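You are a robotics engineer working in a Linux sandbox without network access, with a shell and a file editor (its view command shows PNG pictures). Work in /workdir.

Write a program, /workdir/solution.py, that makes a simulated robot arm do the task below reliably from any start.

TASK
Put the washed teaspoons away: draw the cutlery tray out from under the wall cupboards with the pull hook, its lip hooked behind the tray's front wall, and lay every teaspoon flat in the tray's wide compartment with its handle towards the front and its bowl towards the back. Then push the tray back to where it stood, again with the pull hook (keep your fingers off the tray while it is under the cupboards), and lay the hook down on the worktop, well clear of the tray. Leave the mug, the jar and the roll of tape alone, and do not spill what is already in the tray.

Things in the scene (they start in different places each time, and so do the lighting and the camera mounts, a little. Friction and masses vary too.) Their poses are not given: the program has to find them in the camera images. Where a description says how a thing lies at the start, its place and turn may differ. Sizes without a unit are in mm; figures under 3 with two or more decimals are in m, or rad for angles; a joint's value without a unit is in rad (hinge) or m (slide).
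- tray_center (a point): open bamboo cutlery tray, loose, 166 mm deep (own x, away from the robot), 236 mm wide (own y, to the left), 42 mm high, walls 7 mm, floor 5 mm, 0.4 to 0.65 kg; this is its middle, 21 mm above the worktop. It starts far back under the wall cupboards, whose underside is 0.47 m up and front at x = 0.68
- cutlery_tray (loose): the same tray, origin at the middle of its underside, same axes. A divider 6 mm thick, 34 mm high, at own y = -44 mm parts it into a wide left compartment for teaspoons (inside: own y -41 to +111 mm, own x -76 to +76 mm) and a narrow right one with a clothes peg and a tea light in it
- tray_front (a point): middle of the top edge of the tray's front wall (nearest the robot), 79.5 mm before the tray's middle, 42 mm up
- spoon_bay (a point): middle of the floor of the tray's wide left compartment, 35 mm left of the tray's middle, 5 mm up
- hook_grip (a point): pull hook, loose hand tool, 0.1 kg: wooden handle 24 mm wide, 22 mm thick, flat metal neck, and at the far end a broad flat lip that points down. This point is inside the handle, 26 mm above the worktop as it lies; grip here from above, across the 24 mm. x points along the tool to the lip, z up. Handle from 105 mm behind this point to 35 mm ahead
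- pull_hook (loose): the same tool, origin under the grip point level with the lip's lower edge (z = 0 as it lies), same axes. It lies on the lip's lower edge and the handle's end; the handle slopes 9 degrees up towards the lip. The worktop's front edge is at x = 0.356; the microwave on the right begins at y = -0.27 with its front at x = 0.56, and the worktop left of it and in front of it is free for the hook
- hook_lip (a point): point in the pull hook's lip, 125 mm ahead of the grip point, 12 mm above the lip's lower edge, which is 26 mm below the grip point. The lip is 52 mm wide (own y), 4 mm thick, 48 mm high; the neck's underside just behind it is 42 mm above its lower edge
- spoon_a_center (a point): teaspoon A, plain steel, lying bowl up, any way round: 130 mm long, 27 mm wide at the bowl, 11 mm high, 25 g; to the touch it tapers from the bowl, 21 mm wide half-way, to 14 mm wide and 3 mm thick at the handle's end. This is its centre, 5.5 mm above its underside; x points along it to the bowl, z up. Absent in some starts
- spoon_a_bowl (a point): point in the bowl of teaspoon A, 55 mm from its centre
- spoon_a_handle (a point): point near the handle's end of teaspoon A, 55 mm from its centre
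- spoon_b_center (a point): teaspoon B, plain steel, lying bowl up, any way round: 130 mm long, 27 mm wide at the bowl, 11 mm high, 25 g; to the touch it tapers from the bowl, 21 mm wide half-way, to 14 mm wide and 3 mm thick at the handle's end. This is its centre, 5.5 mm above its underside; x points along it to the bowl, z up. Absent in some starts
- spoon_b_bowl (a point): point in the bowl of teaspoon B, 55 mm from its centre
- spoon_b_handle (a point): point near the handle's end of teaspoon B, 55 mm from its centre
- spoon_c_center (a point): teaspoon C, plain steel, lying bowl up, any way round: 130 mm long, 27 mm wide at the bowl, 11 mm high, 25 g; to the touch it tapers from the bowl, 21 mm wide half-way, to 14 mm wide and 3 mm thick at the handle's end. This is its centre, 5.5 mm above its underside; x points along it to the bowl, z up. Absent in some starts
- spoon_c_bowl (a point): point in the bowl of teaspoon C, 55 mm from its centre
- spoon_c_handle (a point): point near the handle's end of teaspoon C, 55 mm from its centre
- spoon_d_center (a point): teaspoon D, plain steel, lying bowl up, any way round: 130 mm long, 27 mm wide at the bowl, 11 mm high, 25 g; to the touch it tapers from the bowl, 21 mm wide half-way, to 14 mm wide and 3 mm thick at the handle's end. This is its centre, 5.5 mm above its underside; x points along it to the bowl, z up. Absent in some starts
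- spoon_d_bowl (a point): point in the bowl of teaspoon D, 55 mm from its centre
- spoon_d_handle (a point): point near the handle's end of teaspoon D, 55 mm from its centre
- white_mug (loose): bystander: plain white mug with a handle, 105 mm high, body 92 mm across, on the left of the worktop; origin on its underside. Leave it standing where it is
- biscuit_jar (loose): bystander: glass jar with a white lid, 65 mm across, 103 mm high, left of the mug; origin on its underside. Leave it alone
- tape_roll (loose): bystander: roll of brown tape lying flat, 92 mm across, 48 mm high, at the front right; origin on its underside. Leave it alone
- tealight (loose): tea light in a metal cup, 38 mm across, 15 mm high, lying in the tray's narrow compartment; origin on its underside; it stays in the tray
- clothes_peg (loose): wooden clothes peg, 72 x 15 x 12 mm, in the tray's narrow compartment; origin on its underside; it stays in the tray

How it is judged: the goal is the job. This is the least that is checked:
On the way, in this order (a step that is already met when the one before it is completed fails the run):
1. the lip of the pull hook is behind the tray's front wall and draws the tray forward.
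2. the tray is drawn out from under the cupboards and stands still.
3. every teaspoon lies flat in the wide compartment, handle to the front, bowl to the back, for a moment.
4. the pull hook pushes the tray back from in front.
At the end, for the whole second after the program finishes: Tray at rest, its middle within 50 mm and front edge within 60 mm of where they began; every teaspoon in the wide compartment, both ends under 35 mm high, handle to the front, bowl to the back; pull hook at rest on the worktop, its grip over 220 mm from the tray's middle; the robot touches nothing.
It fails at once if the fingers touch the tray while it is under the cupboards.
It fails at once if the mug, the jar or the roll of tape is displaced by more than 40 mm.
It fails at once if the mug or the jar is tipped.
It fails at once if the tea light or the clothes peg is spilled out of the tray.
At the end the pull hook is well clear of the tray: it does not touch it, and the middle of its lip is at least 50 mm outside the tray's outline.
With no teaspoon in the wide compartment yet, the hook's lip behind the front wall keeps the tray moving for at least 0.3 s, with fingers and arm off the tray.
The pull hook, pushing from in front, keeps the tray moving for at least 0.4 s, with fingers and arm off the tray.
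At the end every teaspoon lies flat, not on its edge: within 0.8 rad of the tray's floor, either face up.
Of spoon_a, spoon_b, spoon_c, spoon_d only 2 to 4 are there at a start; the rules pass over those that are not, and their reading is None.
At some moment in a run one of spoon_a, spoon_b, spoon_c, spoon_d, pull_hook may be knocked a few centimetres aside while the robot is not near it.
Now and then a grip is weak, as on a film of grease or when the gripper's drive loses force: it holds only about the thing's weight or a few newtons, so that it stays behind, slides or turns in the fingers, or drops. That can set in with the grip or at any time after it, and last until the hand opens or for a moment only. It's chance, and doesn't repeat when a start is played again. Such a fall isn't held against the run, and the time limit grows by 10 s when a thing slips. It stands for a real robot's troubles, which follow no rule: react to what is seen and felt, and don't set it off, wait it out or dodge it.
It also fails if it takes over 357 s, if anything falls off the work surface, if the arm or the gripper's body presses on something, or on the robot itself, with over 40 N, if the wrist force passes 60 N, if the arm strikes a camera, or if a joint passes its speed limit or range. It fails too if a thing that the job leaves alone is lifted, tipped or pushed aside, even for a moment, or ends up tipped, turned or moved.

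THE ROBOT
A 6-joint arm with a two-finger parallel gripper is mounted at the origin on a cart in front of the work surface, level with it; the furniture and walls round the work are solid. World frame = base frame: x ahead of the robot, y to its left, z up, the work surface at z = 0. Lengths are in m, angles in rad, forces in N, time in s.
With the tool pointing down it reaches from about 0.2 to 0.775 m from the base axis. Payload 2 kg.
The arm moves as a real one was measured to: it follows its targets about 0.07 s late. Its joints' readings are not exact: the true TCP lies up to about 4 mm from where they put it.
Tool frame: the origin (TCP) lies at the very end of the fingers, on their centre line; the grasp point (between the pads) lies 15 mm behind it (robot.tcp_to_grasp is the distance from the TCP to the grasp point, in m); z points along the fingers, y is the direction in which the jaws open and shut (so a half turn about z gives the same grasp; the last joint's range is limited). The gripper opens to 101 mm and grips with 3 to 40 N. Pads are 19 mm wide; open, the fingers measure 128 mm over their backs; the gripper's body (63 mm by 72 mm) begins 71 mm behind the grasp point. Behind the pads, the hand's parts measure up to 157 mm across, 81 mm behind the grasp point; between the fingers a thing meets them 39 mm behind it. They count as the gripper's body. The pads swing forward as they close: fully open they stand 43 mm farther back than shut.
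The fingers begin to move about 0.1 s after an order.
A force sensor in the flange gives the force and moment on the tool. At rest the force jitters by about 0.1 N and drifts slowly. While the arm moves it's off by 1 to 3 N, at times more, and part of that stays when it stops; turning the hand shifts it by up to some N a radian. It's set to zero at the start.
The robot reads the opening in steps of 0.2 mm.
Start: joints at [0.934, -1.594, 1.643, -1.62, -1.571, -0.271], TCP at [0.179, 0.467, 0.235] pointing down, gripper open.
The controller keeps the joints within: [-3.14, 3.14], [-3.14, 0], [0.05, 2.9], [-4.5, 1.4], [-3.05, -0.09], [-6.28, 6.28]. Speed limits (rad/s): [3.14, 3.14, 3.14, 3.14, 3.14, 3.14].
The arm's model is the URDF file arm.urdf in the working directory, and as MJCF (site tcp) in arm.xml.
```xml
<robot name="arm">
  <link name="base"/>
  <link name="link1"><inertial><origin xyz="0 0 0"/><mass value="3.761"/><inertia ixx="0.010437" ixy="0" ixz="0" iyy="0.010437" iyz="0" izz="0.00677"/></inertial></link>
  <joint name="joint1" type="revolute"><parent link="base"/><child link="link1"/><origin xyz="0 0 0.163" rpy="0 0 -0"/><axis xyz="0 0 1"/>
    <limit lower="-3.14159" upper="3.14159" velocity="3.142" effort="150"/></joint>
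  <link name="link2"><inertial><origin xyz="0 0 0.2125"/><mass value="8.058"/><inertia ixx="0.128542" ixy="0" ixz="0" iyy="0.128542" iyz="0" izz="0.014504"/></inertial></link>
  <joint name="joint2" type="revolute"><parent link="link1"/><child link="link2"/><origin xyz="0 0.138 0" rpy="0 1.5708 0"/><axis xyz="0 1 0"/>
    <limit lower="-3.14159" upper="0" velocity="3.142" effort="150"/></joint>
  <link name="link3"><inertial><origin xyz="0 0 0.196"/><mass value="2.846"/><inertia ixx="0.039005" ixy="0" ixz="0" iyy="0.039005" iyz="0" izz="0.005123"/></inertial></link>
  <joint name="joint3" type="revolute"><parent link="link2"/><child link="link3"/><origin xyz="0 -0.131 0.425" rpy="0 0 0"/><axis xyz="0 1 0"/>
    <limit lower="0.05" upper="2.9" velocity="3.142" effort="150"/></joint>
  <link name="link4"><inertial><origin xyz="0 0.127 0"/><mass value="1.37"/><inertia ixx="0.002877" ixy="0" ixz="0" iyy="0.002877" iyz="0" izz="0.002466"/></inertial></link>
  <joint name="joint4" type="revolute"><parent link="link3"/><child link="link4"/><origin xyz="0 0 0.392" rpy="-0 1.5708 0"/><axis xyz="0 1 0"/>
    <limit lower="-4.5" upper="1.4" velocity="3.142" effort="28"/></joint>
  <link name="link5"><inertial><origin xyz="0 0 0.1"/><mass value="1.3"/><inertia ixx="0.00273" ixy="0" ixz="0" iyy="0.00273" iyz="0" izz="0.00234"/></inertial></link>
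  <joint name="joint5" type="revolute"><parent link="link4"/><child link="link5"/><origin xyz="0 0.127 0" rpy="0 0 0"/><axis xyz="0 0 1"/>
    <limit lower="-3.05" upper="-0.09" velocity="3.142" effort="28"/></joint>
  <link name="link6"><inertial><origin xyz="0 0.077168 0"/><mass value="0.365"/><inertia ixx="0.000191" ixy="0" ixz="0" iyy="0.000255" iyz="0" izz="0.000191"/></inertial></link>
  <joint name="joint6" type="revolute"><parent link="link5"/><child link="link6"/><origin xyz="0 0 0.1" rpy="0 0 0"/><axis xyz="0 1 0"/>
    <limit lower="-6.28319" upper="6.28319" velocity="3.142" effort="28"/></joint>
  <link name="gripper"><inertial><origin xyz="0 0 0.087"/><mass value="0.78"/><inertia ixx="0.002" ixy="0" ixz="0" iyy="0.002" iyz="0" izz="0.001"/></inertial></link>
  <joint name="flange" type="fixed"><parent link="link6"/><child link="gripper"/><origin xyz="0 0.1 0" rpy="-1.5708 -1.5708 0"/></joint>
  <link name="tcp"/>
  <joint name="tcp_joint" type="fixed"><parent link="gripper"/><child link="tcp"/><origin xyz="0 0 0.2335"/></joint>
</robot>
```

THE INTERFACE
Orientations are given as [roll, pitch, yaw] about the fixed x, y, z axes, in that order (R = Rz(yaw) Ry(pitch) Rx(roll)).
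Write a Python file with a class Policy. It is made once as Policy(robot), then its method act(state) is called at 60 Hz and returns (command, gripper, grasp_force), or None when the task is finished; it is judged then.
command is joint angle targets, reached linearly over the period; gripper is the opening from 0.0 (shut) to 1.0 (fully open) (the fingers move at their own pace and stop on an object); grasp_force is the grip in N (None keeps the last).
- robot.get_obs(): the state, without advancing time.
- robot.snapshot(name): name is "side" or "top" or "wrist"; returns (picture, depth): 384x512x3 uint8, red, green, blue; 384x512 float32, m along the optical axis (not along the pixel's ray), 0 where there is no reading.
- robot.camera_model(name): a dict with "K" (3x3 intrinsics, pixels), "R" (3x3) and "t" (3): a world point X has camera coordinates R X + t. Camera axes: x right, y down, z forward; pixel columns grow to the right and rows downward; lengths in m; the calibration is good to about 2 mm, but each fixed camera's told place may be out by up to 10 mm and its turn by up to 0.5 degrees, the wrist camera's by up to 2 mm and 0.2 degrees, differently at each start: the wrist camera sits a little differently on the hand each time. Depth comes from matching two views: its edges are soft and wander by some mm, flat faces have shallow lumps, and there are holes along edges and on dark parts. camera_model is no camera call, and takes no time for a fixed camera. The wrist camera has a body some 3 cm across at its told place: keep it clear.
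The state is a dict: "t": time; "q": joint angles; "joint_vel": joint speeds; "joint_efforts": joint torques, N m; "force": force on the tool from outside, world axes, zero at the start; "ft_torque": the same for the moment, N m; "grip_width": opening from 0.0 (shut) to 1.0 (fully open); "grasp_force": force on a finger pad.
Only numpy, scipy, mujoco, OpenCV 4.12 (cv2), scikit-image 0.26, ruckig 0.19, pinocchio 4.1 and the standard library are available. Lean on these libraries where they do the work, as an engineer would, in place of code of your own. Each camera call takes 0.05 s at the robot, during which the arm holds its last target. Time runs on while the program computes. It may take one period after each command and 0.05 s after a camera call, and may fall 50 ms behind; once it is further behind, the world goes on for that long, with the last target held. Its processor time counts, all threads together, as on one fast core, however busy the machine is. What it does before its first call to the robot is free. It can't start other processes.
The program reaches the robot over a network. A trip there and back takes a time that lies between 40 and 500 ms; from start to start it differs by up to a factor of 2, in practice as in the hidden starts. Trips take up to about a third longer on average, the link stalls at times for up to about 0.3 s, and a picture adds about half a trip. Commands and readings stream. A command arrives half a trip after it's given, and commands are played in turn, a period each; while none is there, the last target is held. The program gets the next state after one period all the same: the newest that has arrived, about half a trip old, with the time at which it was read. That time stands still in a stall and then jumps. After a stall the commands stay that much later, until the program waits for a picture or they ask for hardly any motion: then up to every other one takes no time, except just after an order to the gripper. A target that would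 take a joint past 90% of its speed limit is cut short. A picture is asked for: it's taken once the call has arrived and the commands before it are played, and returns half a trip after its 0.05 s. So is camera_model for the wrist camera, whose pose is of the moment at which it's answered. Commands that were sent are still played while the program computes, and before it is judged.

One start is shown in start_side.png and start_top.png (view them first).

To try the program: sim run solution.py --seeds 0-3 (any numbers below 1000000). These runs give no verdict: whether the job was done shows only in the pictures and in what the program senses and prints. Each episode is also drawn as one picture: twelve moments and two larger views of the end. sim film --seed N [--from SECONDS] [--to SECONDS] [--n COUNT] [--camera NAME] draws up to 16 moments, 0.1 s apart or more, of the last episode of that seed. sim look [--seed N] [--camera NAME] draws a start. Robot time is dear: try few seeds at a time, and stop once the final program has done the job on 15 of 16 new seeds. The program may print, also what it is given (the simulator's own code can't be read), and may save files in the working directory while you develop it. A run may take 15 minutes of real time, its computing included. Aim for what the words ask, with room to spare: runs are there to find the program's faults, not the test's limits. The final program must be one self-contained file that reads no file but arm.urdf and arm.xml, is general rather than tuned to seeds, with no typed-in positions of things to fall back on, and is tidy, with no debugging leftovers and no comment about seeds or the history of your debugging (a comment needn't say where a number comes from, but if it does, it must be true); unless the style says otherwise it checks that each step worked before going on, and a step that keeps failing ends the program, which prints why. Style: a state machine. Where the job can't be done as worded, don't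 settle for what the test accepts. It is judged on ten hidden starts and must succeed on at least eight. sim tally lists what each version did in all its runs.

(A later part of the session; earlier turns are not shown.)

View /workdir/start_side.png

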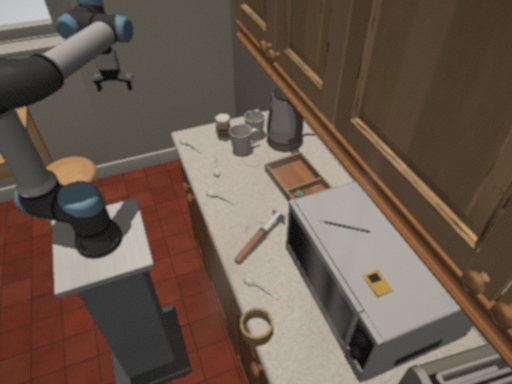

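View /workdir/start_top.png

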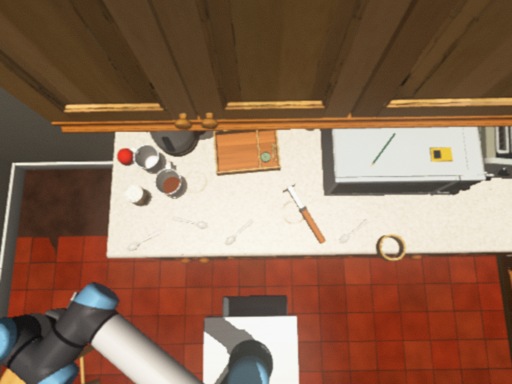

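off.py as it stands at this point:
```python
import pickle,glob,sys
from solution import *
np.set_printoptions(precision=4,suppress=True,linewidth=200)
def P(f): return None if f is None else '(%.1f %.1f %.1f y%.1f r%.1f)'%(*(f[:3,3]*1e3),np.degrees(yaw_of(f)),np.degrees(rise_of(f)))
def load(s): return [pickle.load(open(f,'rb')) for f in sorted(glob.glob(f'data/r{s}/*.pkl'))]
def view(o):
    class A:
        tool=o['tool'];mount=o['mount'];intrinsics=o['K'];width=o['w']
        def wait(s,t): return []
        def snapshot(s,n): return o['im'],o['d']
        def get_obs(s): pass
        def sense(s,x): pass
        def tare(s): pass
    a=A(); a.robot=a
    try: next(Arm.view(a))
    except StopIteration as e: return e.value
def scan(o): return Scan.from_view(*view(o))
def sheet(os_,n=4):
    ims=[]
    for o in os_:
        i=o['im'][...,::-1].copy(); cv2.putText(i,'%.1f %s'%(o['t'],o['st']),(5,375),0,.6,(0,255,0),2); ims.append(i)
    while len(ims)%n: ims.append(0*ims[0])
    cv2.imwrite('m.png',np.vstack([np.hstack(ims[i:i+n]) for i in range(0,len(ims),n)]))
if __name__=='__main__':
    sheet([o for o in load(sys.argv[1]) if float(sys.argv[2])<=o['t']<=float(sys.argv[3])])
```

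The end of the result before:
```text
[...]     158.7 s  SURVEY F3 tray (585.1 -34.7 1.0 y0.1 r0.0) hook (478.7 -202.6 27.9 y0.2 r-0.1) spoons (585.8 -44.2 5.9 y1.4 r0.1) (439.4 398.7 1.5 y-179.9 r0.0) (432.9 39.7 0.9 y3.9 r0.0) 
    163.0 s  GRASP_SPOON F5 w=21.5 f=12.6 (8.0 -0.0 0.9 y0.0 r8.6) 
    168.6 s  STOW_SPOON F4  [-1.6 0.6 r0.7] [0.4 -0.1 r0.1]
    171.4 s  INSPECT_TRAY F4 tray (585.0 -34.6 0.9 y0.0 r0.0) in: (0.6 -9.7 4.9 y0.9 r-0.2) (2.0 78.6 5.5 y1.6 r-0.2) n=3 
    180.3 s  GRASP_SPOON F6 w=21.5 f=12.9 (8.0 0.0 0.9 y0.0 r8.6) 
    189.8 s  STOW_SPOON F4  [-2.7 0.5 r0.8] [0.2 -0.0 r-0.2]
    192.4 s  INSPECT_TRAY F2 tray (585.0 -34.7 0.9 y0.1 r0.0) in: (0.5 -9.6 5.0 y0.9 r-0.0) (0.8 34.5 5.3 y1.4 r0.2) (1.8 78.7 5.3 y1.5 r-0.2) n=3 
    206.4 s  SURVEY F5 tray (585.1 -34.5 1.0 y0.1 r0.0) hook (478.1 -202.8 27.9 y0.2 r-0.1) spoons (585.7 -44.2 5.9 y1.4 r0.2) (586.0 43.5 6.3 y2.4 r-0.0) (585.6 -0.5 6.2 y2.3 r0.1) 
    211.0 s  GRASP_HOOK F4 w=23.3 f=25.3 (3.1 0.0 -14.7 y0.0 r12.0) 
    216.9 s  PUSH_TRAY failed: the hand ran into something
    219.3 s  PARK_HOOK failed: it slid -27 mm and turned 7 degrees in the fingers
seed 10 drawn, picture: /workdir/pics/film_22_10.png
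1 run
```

```bash
cd /workdir; sim film --seed 7 --from 216.5 --to 221 --n 12 --camera side; sim film --seed 10 --from 214 --to 220.2 --n 12 --camera wrist; python - <<'E'
from off import *
a=load(7)
sheet([o for o in a if 148<o['t']<154 or 218<o['t']<228]+[o for o in load(10) if 211<o['t']][:0])
E
```

View /workdir/m.png

```text
picture: /workdir/pics/part_0_7.png
picture: /workdir/pics/part_1_10.png
```

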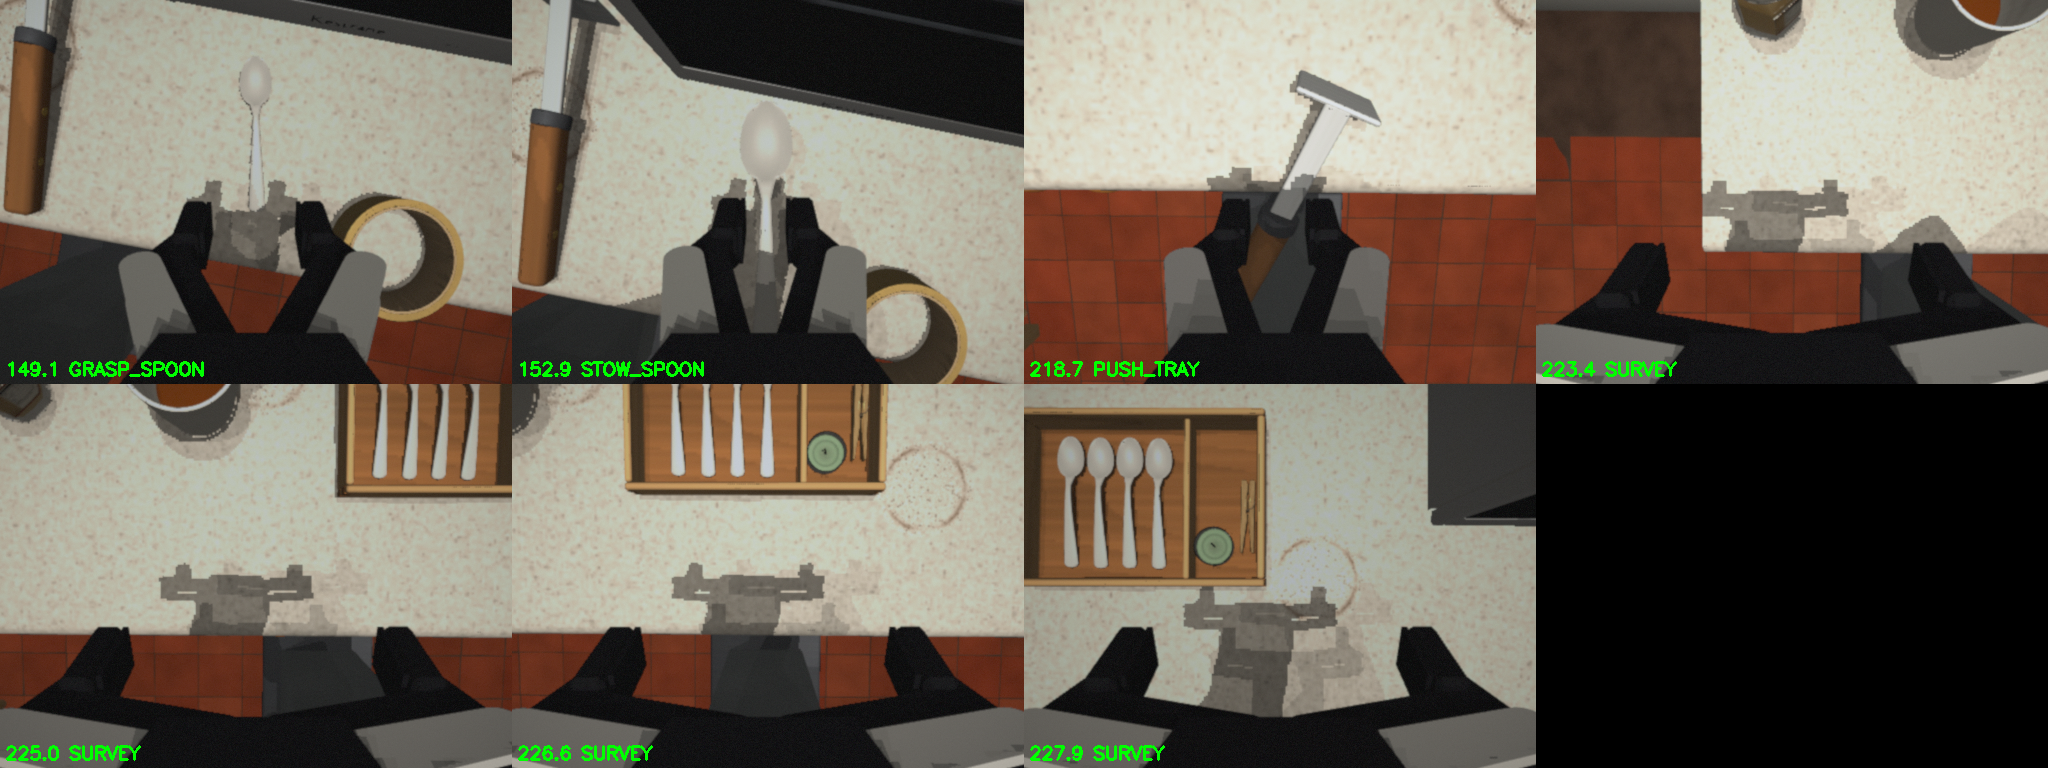

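View /workdir/pics/part_1_10.png

```bash
cd /workdir; python - <<'E'
from off import *
m=mujoco.MjModel.from_xml_path('arm.xml');d=mujoco.MjData(m)
def show(s,a,b,n):
  T=np.load(f'data/r{s}/trace.npy')
  for r in T[(T[:,0]>a)&(T[:,0]<b)][::n]:
    d.qpos[:]=r[6:12];mujoco.mj_kinematics(m,d);print(r[:6],d.site_xpos[0],r[12:])
show(9,183.5,187.5,8); print(); show(7,214.6,217.5,8)
E
```

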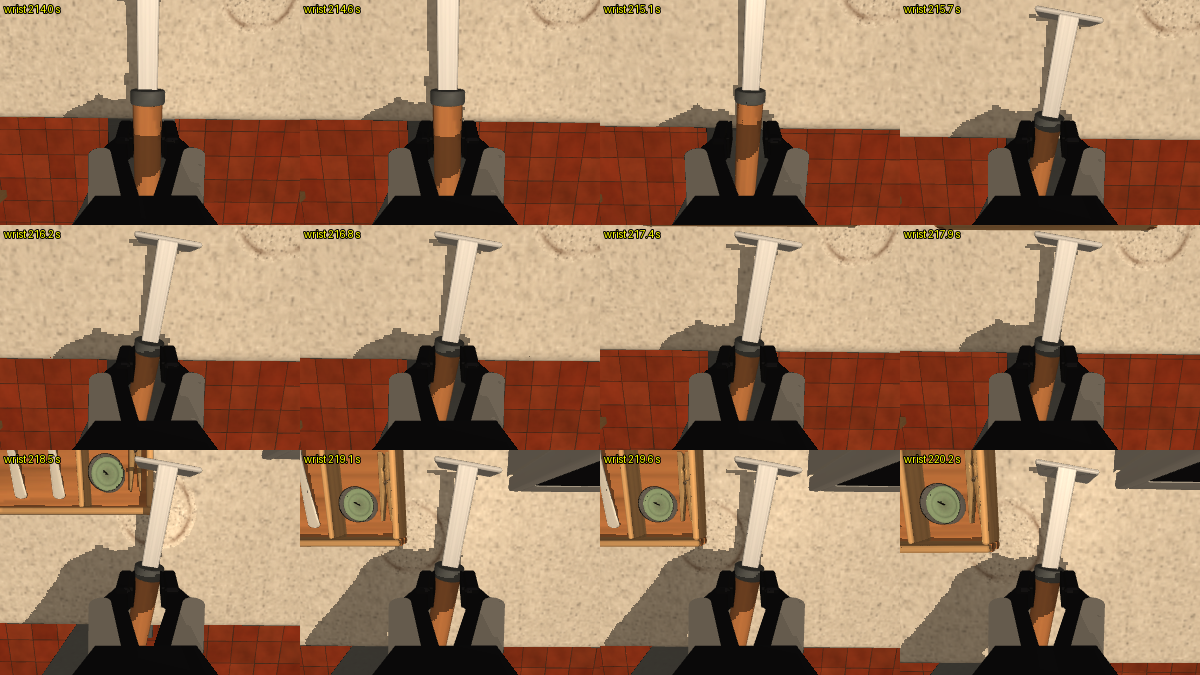

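```text
[183.5167  -0.6175  -0.3586   0.9592   0.052    0.    ] [ 0.4738 -0.2114  0.0512] [-0.0002  0.3454  0.072 ]
[183.6583  -0.0823   0.1303   0.1262   0.052    0.    ] [ 0.4766 -0.2113  0.0376] [-0.0163  0.338   0.0659]
[183.7917  -0.4349   0.0277  -0.0831   0.052    0.    ] [ 0.4792 -0.2113  0.025 ] [-0.0061  0.3322  0.0694]
[183.9167  -0.1267  -0.212    0.034    0.052    0.    ] [ 0.4808 -0.2112  0.0171] [-0.0013  0.3496  0.0635]
[184.0583  -0.0148  -0.0033  -0.1831   0.052    0.    ] [ 0.4814 -0.2112  0.0142] [-0.001   0.3467  0.0682]
[184.1917  -0.4515  -0.3239  -0.2403   0.0439   0.    ] [ 0.4815 -0.2113  0.0141] [-0.0152  0.3319  0.0577]
[184.3083  -0.227   -0.3328  -0.0574   0.029    0.    ] [ 0.4815 -0.2113  0.0142] [-0.0132  0.3342  0.0628]
[184.45    -0.3127  -0.0065   2.29     0.0233  25.6731] [ 0.4816 -0.2114  0.0143] [0.0348 0.2729 0.0437]
[184.5833   0.0279  -0.1772   1.2355   0.0235  16.234 ] [ 0.4816 -0.2114  0.0143] [-0.0302  0.2181  0.0586]
[184.7167   0.5408  -0.3792   1.0802   0.0237  13.1618] [ 0.4816 -0.2114  0.0143] [-0.0353  0.2055  0.0548]
[184.85     0.0169  -0.4777  -0.712    0.0237  12.942 ] [ 0.4813 -0.2112  0.0151] [0.0137 0.4245 0.0525]
[184.9833  -0.6218  -0.9175  -2.6764   0.023   32.106 ] [ 0.4812 -0.211   0.0264] [-0.0224  0.418   0.0672]
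[185.1167  -0.6312  -0.0311  -1.6153   0.023   32.1095] [ 0.4814 -0.2112  0.0487] [-0.0104  0.4227  0.0564]
[185.2417  -0.18     0.0634  -0.7682   0.023   32.1063] [ 0.4817 -0.2115  0.066 ] [-0.0212  0.3824  0.0555]
[185.6417  -0.9306  -0.4269  -1.9578   0.023   32.1109] [ 0.4814 -0.2113  0.0711] [-0.0238  0.4175  0.0704]
[185.7667  -0.0194   0.1064  -0.0672   0.023   32.1104] [ 0.4814 -0.2113  0.0711] [-0.025   0.4203  0.0666]
[185.9      0.0692  -0.0587   0.0106   0.023   32.1106] [ 0.4814 -0.2112  0.0711] [-0.0411  0.4012  0.0707]
[186.0417   0.6413  -1.1664   0.5177   0.023   32.1105] [ 0.4799 -0.2091  0.071 ] [-0.0953  0.3755  0.0588]
[186.1667   1.2067  -0.6629   1.272    0.023   32.1126] [ 0.4743 -0.2012  0.071 ] [-0.1078  0.3664  0.0456]
[186.3      1.6609  -0.6916   1.0311   0.023   32.1261] [ 0.4629 -0.1851  0.071 ] [-0.1583  0.3427  0.0239]
[186.4333   1.1921  -0.8843   1.5839   0.023   32.1373] [ 0.4463 -0.1616  0.071 ] [-0.067   0.4287  0.0522]
[186.5667   1.7458  -0.235    1.3606   0.023   32.1502] [ 0.4262 -0.1331  0.071 ] [-0.0194  0.487   0.0626]
[186.7083   0.6374   0.2618   1.4639   0.023   32.1595] [ 0.4049 -0.1028  0.071 ] [0.0414 0.5436 0.0716]
[186.8333   0.4577   0.7404   1.0185   0.023   32.1645] [ 0.3888 -0.08    0.071 ] [0.0867 0.6061 0.0738]
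[186.975    0.5264   0.7175   1.376    0.023   32.1674] [ 0.3762 -0.0622  0.071 ] [0.0918 0.6111 0.1004]
[187.1      0.5857   0.9127   1.0004   0.023   32.1679] [ 0.3707 -0.0545  0.071 ] [0.0743 0.5976 0.0836]
[187.225    1.2176   0.3134   0.6443   0.023   32.1682] [ 0.3694 -0.0526  0.071 ] [-0.0052  0.5488  0.0596]

[214.6167   0.3363  -0.4495   0.5999   0.052    0.    ] [ 0.4693 -0.1847  0.0526] [-0.059   0.3579 -0.0327]
[214.775    0.6434  -0.2064   0.5322   0.052    0.    ] [ 0.4724 -0.1847  0.0378] [-0.06    0.3533 -0.029 ]
[214.9083   0.5212  -0.1393   0.5027   0.052    0.    ] [ 0.475  -0.1846  0.0251] [-0.0344  0.3556 -0.0246]
[215.0417   0.1385  -0.8029  -0.3686   0.052    0.    ] [ 0.4767 -0.1846  0.0167] [-0.0644  0.3899 -0.0188]
[215.175    0.5786  -1.0482   0.2302   0.052    0.    ] [ 0.4774 -0.1846  0.0137] [-0.0562  0.3776 -0.0317]
[215.3083   1.0195  -0.7053   0.4984   0.0459   0.    ] [ 0.4775 -0.1847  0.0136] [-0.0537  0.3461 -0.0366]
[215.4417   0.8387  -0.7233   0.4961   0.029    0.    ] [ 0.4775 -0.1846  0.0136] [-0.0516  0.3596 -0.0308]
[215.575    0.9105  -1.1279   2.1824   0.0233  25.4212] [ 0.4777 -0.1848  0.0138] [-0.1424  0.2183 -0.0345]
[215.7083   0.9381  -1.0539   2.2161   0.0233  25.4221] [ 0.4777 -0.1848  0.0138] [-0.135   0.2245 -0.0346]
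[215.8333   1.1396  -1.0738   2.1209   0.0233  25.4219] [ 0.4777 -0.1848  0.0138] [-0.1342  0.2236 -0.0344]
[215.975    0.9617  -0.9398  -0.1532   0.0233  25.0802] [ 0.4775 -0.1847  0.0141] [-0.054   0.4984 -0.0266]
[216.1083   0.2053  -1.2583  -2.1681   0.0233  25.0775] [ 0.4772 -0.1844  0.0228] [-0.0549  0.534  -0.0226]
[216.2417   1.058   -0.8223  -1.6635   0.0233  25.0802] [ 0.4773 -0.1845  0.0428] [-0.053   0.4808 -0.0339]
[216.3583   0.3487  -0.5092  -0.622    0.0233  25.0872] [ 0.4776 -0.1847  0.0616] [-0.0474  0.4538 -0.0102]
[216.5083   0.3467  -0.2089  -0.9791   0.0233  25.092 ] [ 0.4777 -0.1848  0.0714] [-0.055   0.4622 -0.0208]
[216.9417   0.066    0.1382   0.0542   0.0233  25.0932] [ 0.4774 -0.1846  0.0714] [-0.0695  0.4699 -0.0304]
[217.075    0.0707   0.1332   0.0518   0.0233  25.0935] [ 0.4774 -0.1846  0.0714] [-0.0646  0.4705 -0.0314]
[217.2083   0.1619  -0.3839   0.4352   0.0233  25.0932] [ 0.477  -0.184   0.0714] [-0.1174  0.4357 -0.0459]
[217.3333   0.6316  -0.5209   0.3718   0.0233  25.0914] [ 0.4743 -0.1794  0.0713] [-0.1357  0.4067 -0.0499]
[217.475    0.1657   0.5282   1.0491   0.0233  25.0978] [ 0.467  -0.1668  0.0712] [ 0.1018  0.4552 -0.0021]
```

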